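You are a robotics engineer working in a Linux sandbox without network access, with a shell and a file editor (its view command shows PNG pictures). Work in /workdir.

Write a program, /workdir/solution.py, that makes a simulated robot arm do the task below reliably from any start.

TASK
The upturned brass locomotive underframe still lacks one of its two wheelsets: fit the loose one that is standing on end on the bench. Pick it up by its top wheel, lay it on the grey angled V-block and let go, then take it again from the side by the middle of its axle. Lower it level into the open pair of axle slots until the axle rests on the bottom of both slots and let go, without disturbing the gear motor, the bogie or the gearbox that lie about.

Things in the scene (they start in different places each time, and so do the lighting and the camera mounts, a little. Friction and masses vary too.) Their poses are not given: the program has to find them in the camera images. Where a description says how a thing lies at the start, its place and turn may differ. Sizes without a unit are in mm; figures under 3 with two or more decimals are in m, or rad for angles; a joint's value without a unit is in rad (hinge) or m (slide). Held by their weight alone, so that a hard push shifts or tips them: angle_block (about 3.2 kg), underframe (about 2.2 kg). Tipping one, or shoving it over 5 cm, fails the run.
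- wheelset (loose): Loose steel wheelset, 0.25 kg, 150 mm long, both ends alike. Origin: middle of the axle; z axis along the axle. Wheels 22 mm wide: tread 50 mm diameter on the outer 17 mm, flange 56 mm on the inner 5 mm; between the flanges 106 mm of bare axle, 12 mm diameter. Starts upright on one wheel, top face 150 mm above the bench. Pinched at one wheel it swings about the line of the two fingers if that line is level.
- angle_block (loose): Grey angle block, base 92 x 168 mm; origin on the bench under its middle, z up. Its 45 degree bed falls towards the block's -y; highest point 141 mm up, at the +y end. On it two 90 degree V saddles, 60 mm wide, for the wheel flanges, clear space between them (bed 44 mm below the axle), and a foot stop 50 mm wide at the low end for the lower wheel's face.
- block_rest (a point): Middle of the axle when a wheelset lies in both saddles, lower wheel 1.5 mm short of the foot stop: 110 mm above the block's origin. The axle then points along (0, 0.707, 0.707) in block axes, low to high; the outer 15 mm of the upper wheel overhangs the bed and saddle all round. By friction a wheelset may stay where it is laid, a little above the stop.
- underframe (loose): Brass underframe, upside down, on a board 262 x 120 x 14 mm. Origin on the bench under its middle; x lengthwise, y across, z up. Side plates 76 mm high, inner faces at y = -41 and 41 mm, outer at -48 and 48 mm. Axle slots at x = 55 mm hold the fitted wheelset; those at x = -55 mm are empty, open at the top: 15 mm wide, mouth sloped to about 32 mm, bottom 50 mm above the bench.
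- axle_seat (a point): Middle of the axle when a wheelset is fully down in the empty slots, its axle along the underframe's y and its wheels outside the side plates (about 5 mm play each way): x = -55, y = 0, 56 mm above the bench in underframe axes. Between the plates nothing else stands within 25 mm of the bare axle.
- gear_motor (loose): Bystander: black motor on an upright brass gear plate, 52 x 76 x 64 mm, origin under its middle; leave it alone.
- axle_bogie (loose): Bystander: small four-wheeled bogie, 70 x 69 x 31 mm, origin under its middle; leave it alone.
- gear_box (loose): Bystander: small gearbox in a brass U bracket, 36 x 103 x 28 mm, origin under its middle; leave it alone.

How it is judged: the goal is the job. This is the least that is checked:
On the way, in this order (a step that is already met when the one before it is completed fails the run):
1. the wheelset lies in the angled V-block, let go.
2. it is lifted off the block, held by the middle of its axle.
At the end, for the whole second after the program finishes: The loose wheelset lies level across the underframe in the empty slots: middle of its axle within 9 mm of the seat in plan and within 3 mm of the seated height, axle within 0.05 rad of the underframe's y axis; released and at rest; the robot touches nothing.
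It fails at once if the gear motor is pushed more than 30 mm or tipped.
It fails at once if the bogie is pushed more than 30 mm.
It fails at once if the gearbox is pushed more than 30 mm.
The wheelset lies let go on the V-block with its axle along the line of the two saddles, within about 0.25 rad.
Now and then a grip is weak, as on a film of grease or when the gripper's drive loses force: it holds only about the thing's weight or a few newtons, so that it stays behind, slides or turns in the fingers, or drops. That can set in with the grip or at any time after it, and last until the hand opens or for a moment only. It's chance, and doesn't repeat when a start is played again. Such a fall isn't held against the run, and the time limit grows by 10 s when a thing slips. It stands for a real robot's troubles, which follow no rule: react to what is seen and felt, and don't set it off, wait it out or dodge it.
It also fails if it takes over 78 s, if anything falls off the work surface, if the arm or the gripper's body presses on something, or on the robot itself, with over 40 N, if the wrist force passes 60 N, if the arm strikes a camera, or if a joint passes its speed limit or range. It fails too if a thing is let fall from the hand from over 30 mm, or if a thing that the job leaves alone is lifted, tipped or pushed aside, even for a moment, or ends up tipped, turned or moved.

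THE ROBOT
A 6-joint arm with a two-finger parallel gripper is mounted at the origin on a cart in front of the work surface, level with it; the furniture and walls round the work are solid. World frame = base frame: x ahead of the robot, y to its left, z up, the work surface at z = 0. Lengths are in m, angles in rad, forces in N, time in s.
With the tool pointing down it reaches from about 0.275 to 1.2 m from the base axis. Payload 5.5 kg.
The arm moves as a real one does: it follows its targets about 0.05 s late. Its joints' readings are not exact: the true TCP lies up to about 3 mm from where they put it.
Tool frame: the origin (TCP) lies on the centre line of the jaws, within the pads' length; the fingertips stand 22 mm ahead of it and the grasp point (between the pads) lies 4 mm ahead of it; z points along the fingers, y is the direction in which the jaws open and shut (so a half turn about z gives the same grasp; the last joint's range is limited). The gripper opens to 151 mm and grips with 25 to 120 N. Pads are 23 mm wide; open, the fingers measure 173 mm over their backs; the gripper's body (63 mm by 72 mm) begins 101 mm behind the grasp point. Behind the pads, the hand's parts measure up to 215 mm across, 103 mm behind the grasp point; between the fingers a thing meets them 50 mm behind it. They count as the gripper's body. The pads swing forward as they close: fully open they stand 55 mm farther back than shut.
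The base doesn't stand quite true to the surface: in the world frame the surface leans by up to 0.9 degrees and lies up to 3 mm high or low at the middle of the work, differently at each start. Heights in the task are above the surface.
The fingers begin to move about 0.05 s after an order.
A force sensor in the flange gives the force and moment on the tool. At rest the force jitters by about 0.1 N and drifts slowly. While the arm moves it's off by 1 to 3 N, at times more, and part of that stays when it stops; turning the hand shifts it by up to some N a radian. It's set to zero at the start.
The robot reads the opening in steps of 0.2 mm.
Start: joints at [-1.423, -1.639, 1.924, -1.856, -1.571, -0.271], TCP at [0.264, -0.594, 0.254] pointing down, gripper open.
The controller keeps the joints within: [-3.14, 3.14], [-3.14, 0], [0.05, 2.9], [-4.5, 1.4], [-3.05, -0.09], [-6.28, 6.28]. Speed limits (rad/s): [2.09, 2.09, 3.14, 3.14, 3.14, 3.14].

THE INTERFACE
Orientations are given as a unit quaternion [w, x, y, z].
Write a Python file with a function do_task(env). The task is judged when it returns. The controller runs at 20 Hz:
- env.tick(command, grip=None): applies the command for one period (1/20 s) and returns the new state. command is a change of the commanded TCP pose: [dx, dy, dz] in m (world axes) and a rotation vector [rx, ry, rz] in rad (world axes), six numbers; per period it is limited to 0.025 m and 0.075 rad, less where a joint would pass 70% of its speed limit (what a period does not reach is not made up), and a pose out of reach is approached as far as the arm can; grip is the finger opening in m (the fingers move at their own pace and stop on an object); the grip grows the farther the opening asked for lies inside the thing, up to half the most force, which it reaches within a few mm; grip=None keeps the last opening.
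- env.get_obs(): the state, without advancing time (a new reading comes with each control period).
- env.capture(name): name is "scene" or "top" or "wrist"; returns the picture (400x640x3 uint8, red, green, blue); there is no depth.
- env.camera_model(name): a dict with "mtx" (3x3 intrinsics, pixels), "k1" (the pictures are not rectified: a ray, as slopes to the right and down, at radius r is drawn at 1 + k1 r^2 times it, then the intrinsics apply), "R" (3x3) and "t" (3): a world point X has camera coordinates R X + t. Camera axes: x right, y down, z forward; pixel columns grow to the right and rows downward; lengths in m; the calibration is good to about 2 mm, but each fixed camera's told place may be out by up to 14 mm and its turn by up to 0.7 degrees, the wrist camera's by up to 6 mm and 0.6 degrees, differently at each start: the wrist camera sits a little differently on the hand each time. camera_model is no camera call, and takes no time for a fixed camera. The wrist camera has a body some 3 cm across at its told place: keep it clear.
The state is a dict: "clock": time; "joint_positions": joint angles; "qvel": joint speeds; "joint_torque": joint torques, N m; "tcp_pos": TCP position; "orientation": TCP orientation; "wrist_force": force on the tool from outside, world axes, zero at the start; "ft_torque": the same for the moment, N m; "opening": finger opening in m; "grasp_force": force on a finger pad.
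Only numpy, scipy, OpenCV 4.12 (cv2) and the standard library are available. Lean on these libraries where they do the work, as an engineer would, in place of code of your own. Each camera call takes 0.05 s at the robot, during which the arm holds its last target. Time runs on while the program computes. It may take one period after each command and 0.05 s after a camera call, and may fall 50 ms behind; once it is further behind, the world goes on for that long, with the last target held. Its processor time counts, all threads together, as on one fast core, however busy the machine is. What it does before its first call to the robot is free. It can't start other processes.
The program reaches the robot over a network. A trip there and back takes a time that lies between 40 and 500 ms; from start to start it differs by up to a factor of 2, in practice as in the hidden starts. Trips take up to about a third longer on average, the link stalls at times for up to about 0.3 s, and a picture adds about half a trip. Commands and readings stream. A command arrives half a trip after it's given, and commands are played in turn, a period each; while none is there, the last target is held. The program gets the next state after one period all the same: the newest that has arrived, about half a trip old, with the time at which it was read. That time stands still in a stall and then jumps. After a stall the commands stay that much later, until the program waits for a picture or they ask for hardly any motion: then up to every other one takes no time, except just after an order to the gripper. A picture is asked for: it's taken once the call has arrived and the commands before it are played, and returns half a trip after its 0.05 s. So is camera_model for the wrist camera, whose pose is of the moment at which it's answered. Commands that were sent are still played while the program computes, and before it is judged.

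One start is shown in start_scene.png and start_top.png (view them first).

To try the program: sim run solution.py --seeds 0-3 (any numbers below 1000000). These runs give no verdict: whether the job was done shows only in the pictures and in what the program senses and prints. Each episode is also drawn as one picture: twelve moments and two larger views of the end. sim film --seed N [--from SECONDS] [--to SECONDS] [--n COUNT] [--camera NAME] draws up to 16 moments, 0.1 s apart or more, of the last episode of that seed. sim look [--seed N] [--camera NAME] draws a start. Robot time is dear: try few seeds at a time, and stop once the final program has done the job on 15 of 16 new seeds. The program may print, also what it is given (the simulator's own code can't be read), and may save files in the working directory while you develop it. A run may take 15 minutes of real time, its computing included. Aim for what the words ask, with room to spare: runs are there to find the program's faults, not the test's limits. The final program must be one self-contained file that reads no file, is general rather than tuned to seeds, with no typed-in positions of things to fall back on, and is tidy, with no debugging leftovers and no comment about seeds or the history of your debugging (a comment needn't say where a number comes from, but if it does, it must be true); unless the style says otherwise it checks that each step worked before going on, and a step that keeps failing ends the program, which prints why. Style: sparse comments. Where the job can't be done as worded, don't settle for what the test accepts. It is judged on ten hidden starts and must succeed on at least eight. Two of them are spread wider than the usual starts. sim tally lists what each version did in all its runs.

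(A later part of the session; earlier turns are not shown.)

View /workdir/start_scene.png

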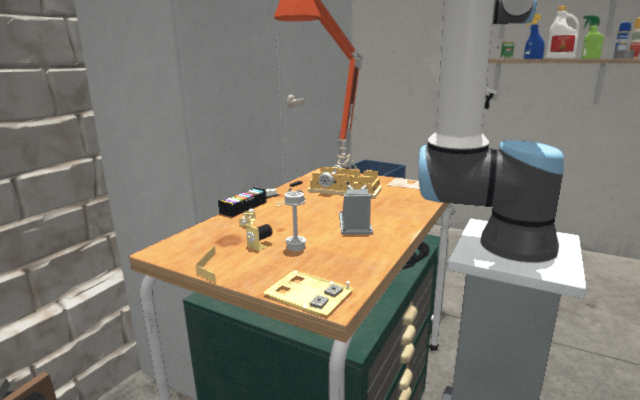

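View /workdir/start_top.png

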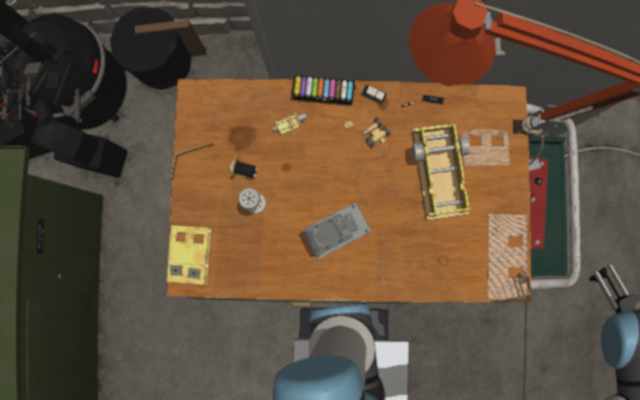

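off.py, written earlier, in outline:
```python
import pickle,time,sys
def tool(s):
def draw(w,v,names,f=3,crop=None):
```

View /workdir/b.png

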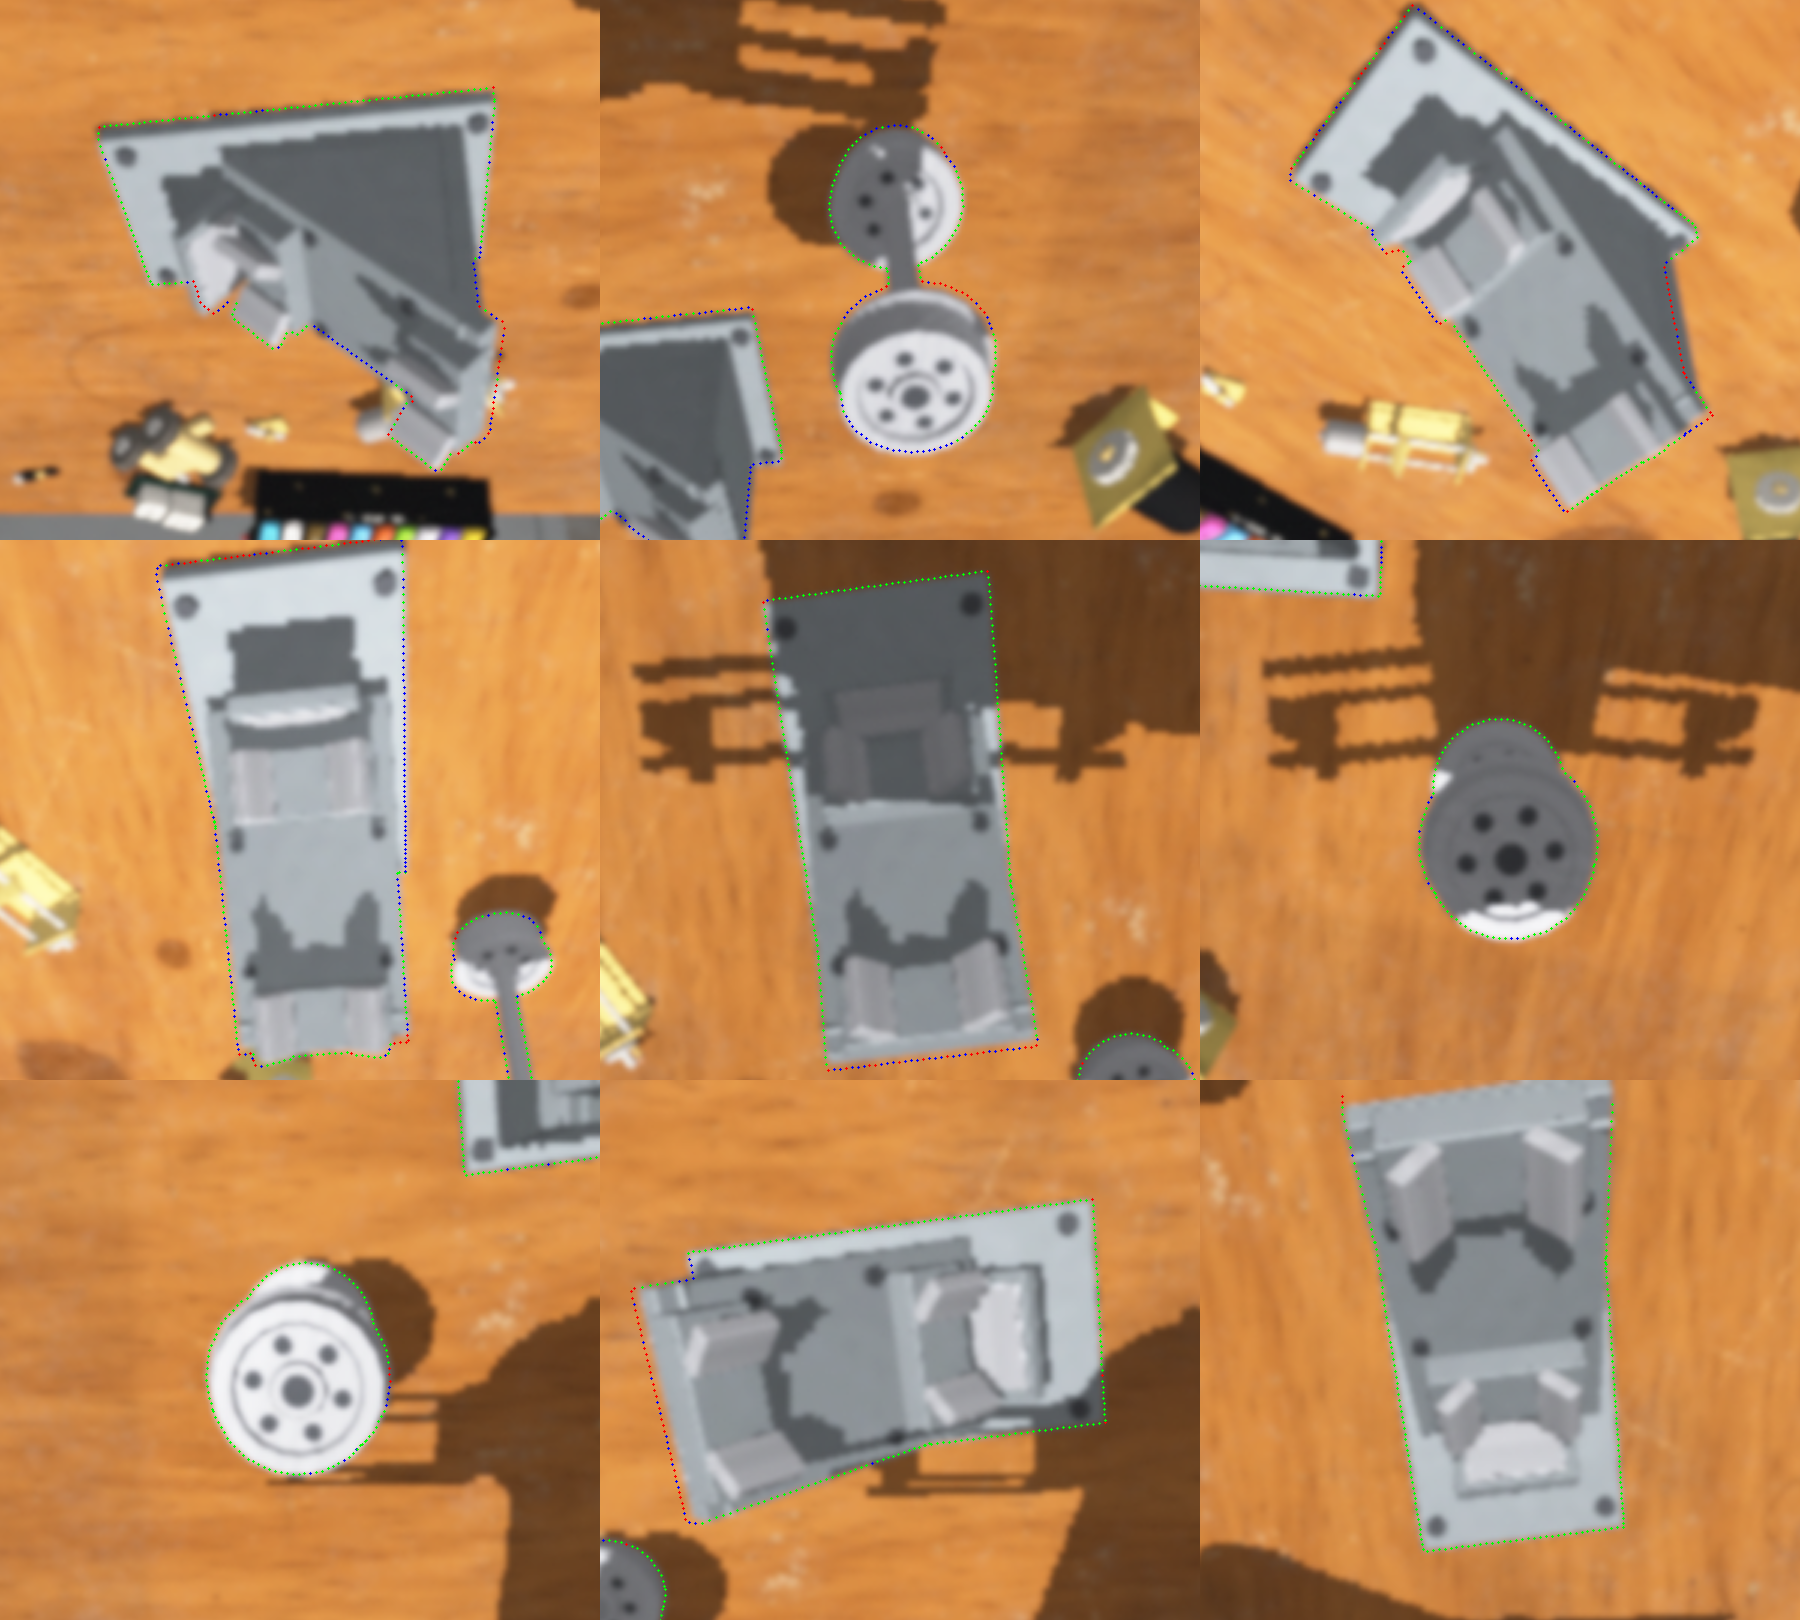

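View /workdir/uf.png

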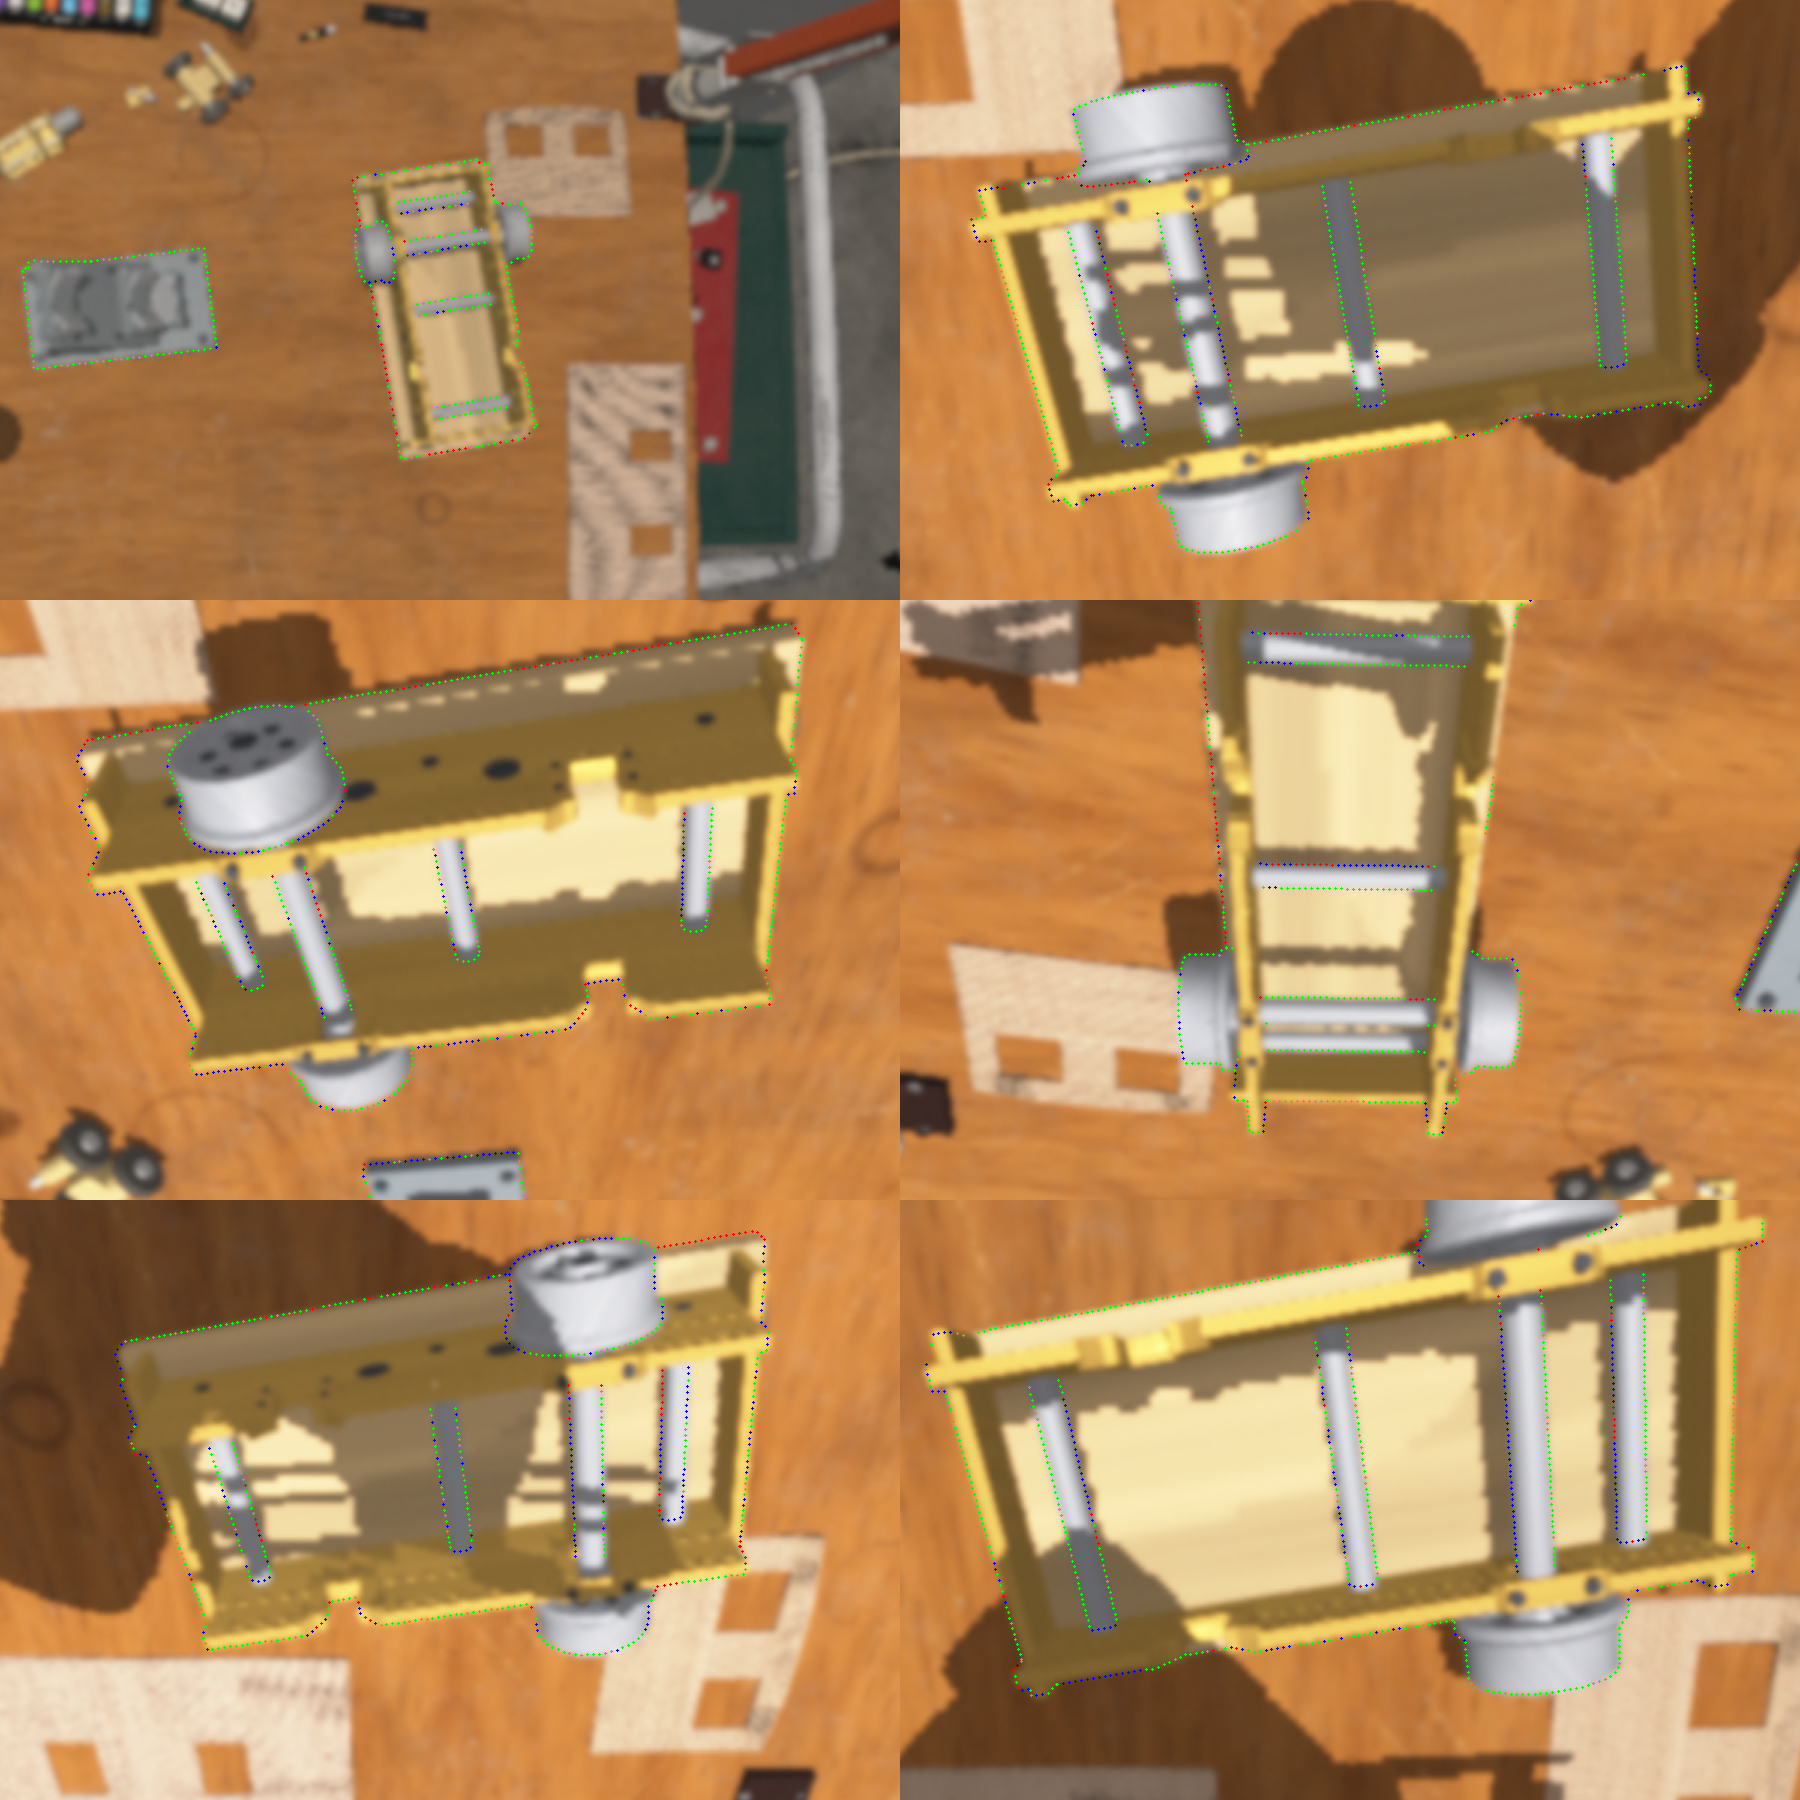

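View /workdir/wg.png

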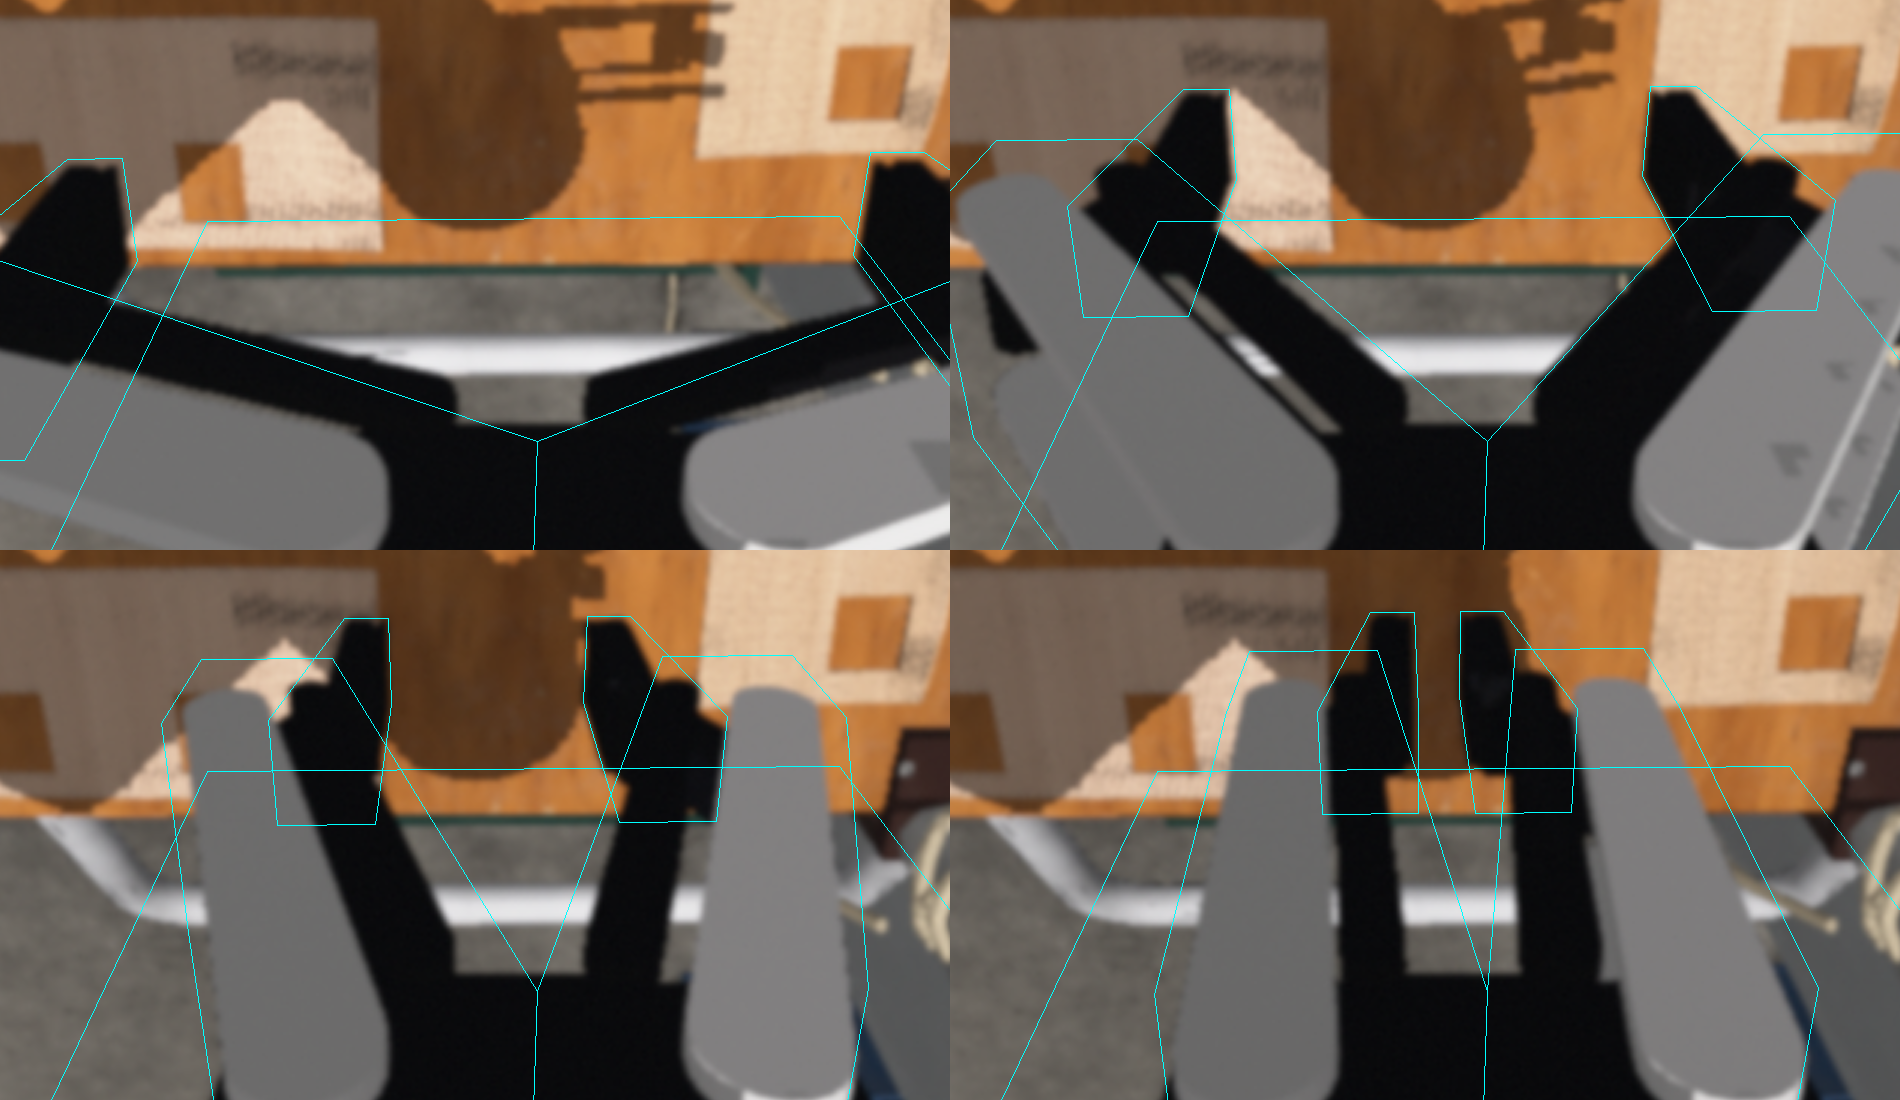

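```bash
cd /workdir; cat > batch.py <<'E'
from off import *
import off
from scipy.optimize import least_squares
S0=dict(y0=0,bw=38,bt=50,bs0=-86,bs1=58,fn=14,fs=-86,l0=-68,l1=-40,u0=32,u1=59,sn=31,v0=-6,v1=10,vt=34,ww=35,wy=72,bh=8,bn=44,
 pl=116.5,e1=122,ew=58,eh=47,rx=95,rz=30,rr=5,fy=0,ms=64,ph=76)
def parts(S):
    g=type('g',(),S)
    on=[box((-g.bw,g.bw),(g.bn,g.bt),(g.bs0,g.bs1)),box((-25,25),(g.fn,44),(g.fs,-76.5))]
    for span in((g.l0,g.l1),(g.u0,g.u1)):
        on.append(box((-30,30),(g.sn,44),span))
        on+=[apply(pose(turn=s*np.pi/4*Z),box((g.v0*s,g.v1*s),(28,g.vt),span)) for s in(-1,1)]
    we=np.vstack([box((-g.ww,g.ww),(-28,g.wy),(8,)),box((-g.ww,g.ww),(g.wy,),(g.wy+38,))])
    B=[(GREY,s) for s in[box((-46,46),(-84,84),(0,g.bh)),we]+[apply(REST,s)+g.y0*MM*Y for s in on]]
    U=[(BOARD,box((-131,131),(-60,60),(0,14)))]
    for s in(-1,1):
        y=(41*s,48*s);p=g.pl
        U+=[(BRASS,box((-p,p),y,(14,50))),(BRASS,np.vstack([box((-p,-62.5),y,(50,g.ms)),box((-p,-71),y,(g.ph,))])),(BRASS,np.vstack([box((-47.5,p),y,(50,g.ms)),box((-39,p),y,(g.ph,))])),(BRASS,box((p*s,g.e1*s),(-g.ew,g.ew),(14,g.eh)))]
    U+=[(STEEL,apply(axes([x*MM,0,g.rz*MM],Y),cylinder(g.rr,(-41,41),10))) for x in(-g.rx,0,g.rx)]
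    U+=[(m,apply(shifted(SEAT,[.11,g.fy*MM,0]),s)) for m,s in wheelset_parts()]
    return {'block':B,'underframe':U,'wheelset':wheelset_parts()}
def fk(q):
    T=pose(turn=np.pi*Z)
    for t,dd,a,al in zip(q,[.1807,0,0,.17415,.11985,.11655],[0,-.6127,-.57155,0,0,0],[np.pi/2,0,0,np.pi/2,-np.pi/2,0]):
        T=T@pose(dd*Z,t*Z)@pose(a*X,al*X)
    return T@pose(.2605*Z,-np.pi/2*Z)
d=pickle.load(open('survey.pkl','rb'))
for x in d[2:17:3]: print('fk',difference(fk(x[3]['joint_positions']),tool(x[3]))*1e3)
S=dict(S0)
for it in range(3):
    P=parts(S)
    for k in P: SOLIDS[k]=Solid(P[k])
    w=World();w.restart('block',[.56,.035,.1],SIGMAS['block']);w.restart('underframe',[.56,-.265,.15],SIGMAS['block'])
    w.expect_wheelset('bench',pose([.449,.178,.075]),[.03,.03,1e-4,1e-4,1e-4])
    M=[];V=[]
    for n,im,m,s in d[2:17]:
        v=View('wrist',im,m,tool(s),s['opening']);v.q=s['joint_positions'];v.F=fk(v.q)
        names={'b':['block','underframe','wheelset'],'w':['wheelset','block','underframe']}.get(n,['underframe','block','wheelset'])
        print(round(w.observe(v,names,12),2),end=' ');V.append(v)
        for k in names:
            o=w.outline(v,k,3)
            if len(o.points)<10: continue
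            t,f=o.match(0,2);C=np.vstack([p for _,p in P[k]]);I=[];b=0
            for _,p in P[k]: I+=[(b+i,b+j) for i in range(len(p)) for j in range(i)];b+=len(p)
            I=np.array(I);A=C[I[:,0]];D=C[I[:,1]]-A
            fr=np.clip(((o.points[:,None]-A)*D).sum(2)/(D*D).sum(1),0,1);j=np.linalg.norm(A+fr[...,None]*D-o.points[:,None],axis=2).argmin(1)
            M.append((len(V)-1,k,I[j][f],fr[np.arange(len(j)),j][f],t[f],o.normals[f],o.material[f]))
    idx=np.concatenate([SLOTS[k] for k in('wrist','bench','block','underframe')]+[SLOTS['wheelset'][:2]]);ns=len(S);ni=len(idx)
    def res(x):
        st=w.state.copy();st[idx]=x[:ni]/1e3;sh=x[ni:ni+ns];dq=x[ni+ns:ni+ns+6];bias=x[ni+ns+6:ni+ns+11];J=x[ni+ns+11:].reshape(-1,6)
        C={k:np.vstack([p for _,p in v]) for k,v in parts(dict(zip(S,sh))).items()}
        r=[(sh-list(S0.values()))/4,dq/2,bias,(J/[.2,.2,.2,.5,.5,.5]).ravel(),x[:7]/[4,4,4,6,6,6,5]];r=[.5*a for a in r]
        for i,k,I,fr,t,n,mt in M:
            v=V[i];st[SLOTS['jitter']]=J[i]/1e3;p=C[k][I[:,0]]*(1-fr[:,None])+C[k][I[:,1]]*fr[:,None]
            c,z=w.camera(v,st);c=c@v.F@inv(fk(v.q+dq/1e3))
            r.append(((v.project(apply(c@w.pose(k,None,st),p),z)-t)*n).sum(1)+bias[mt])
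        return np.concatenate(r)
    x=np.r_[w.state[idx]*1e3,list(S.values()),np.zeros(11+6*len(V))]
    s=least_squares(res,x,loss='cauchy',f_scale=.6,max_nfev=10,x_scale='jac');x=s.x
    S=dict(zip(S,x[ni:ni+ns]));print('\n',np.median(abs(s.fun)),x[:ni],'dq',x[ni+ns:ni+ns+6],'bias',x[ni+ns+6:ni+ns+11]*10,'jit',x[ni+ns+11:].reshape(-1,6).std(0));print({k:round(float(v),1) for k,v in S.items()})
E
OMP_NUM_THREADS=2 python3 batch.py
```

```text
fk [-0.4  0.1  0.1  0.  -0.  -0. ]
fk [ 0.   0.5 -0.2  0.   0.  -0. ]
fk [-0.4  0.6  0.1 -0.   0.  -0. ]
fk [-0.6 -0.1 -0.  -0.   0.  -0. ]
fk [-0.2 -0.6  0.2  0.   0.  -0. ]
0.8 0.79 0.76 0.78 0.92 0.79 0.86 0.99 0.89 0.93 0.95 1.0 0.75 0.81 0.75 
 0.23046956124417795 [   2.6    4.4    0.4   -3.1   -7.2   -7.1    4.     0.6    6.    -1.2  560.9   34.4  117.1  561.6 -264.   155.3   -4.1   -0.1] dq [-0.1  0.3  0.1  0.2  0.2 -0.5] bias [-0.  -2.5  0.3 -4.9 -2.1] jit [0.3 0.3 0.4 0.6 0.6 1.1]
{'y0': -0.6, 'bw': 37.9, 'bt': 51.2, 'bs0': -86.0, 'bs1': 56.8, 'fn': -21.9, 'fs': -86.0, 'l0': -67.3, 'l1': -39.6, 'u0': 30.1, 'u1': 58.5, 'sn': 31.2, 'v0': -4.9, 'v1': 41.9, 'vt': 32.7, 'ww': 40.0, 'wy': 71.2, 'bh': 8.1, 'bn': 43.3, 'pl': 116.4, 'e1': 121.5, 'ew': 59.3, 'eh': 48.1, 'rx': 95.3, 'rz': 30.6, 'rr': 4.8, 'fy': 0.0, 'ms': 73.7, 'ph': 75.9}
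0.81 0.83 0.79 0.75 0.94 0.76 0.8 0.9 0.96 0.93 0.84 0.86 0.6 0.86 0.81 
 0.46247999949904073 [   2.4    4.5    0.7   -2.4   -7.    -6.5    3.2    0.6    6.9   -1.2  561.    34.5  116.5  561.7 -264.1  155.9   -4.3    0.3] dq [0. 0. 0. 0. 0. 0.] bias [0. 0. 0. 0. 0.] jit [0. 0. 0. 0. 0. 0.]
{'y0': -0.6, 'bw': 37.9, 'bt': 51.2, 'bs0': -86.0, 'bs1': 56.8, 'fn': -21.9, 'fs': -86.0, 'l0': -67.3, 'l1': -39.6, 'u0': 30.1, 'u1': 58.5, 'sn': 31.2, 'v0': -4.9, 'v1': 41.9, 'vt': 32.7, 'ww': 40.0, 'wy': 71.2, 'bh': 8.1, 'bn': 43.3, 'pl': 116.4, 'e1': 121.5, 'ew': 59.3, 'eh': 48.1, 'rx': 95.3, 'rz': 30.6, 'rr': 4.8, 'fy': 0.0, 'ms': 73.7, 'ph': 75.9}
0.81 0.83 0.79 0.75 0.94 0.76 0.8 0.9 0.96 0.93 0.84 0.86 0.6 0.86 0.81 
 0.46247999949904073 [   2.4    4.5    0.7   -2.4   -7.    -6.5    3.2    0.6    6.9   -1.2  561.    34.5  116.5  561.7 -264.1  155.9   -4.3    0.3] dq [0. 0. 0. 0. 0. 0.] bias [0. 0. 0. 0. 0.] jit [0. 0. 0. 0. 0. 0.]
{'y0': -0.6, 'bw': 37.9, 'bt': 51.2, 'bs0': -86.0, 'bs1': 56.8, 'fn': -21.9, 'fs': -86.0, 'l0': -67.3, 'l1': -39.6, 'u0': 30.1, 'u1': 58.5, 'sn': 31.2, 'v0': -4.9, 'v1': 41.9, 'vt': 32.7, 'ww': 40.0, 'wy': 71.2, 'bh': 8.1, 'bn': 43.3, 'pl': 116.4, 'e1': 121.5, 'ew': 59.3, 'eh': 48.1, 'rx': 95.3, 'rz': 30.6, 'rr': 4.8, 'fy': 0.0, 'ms': 73.7, 'ph': 75.9}
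```

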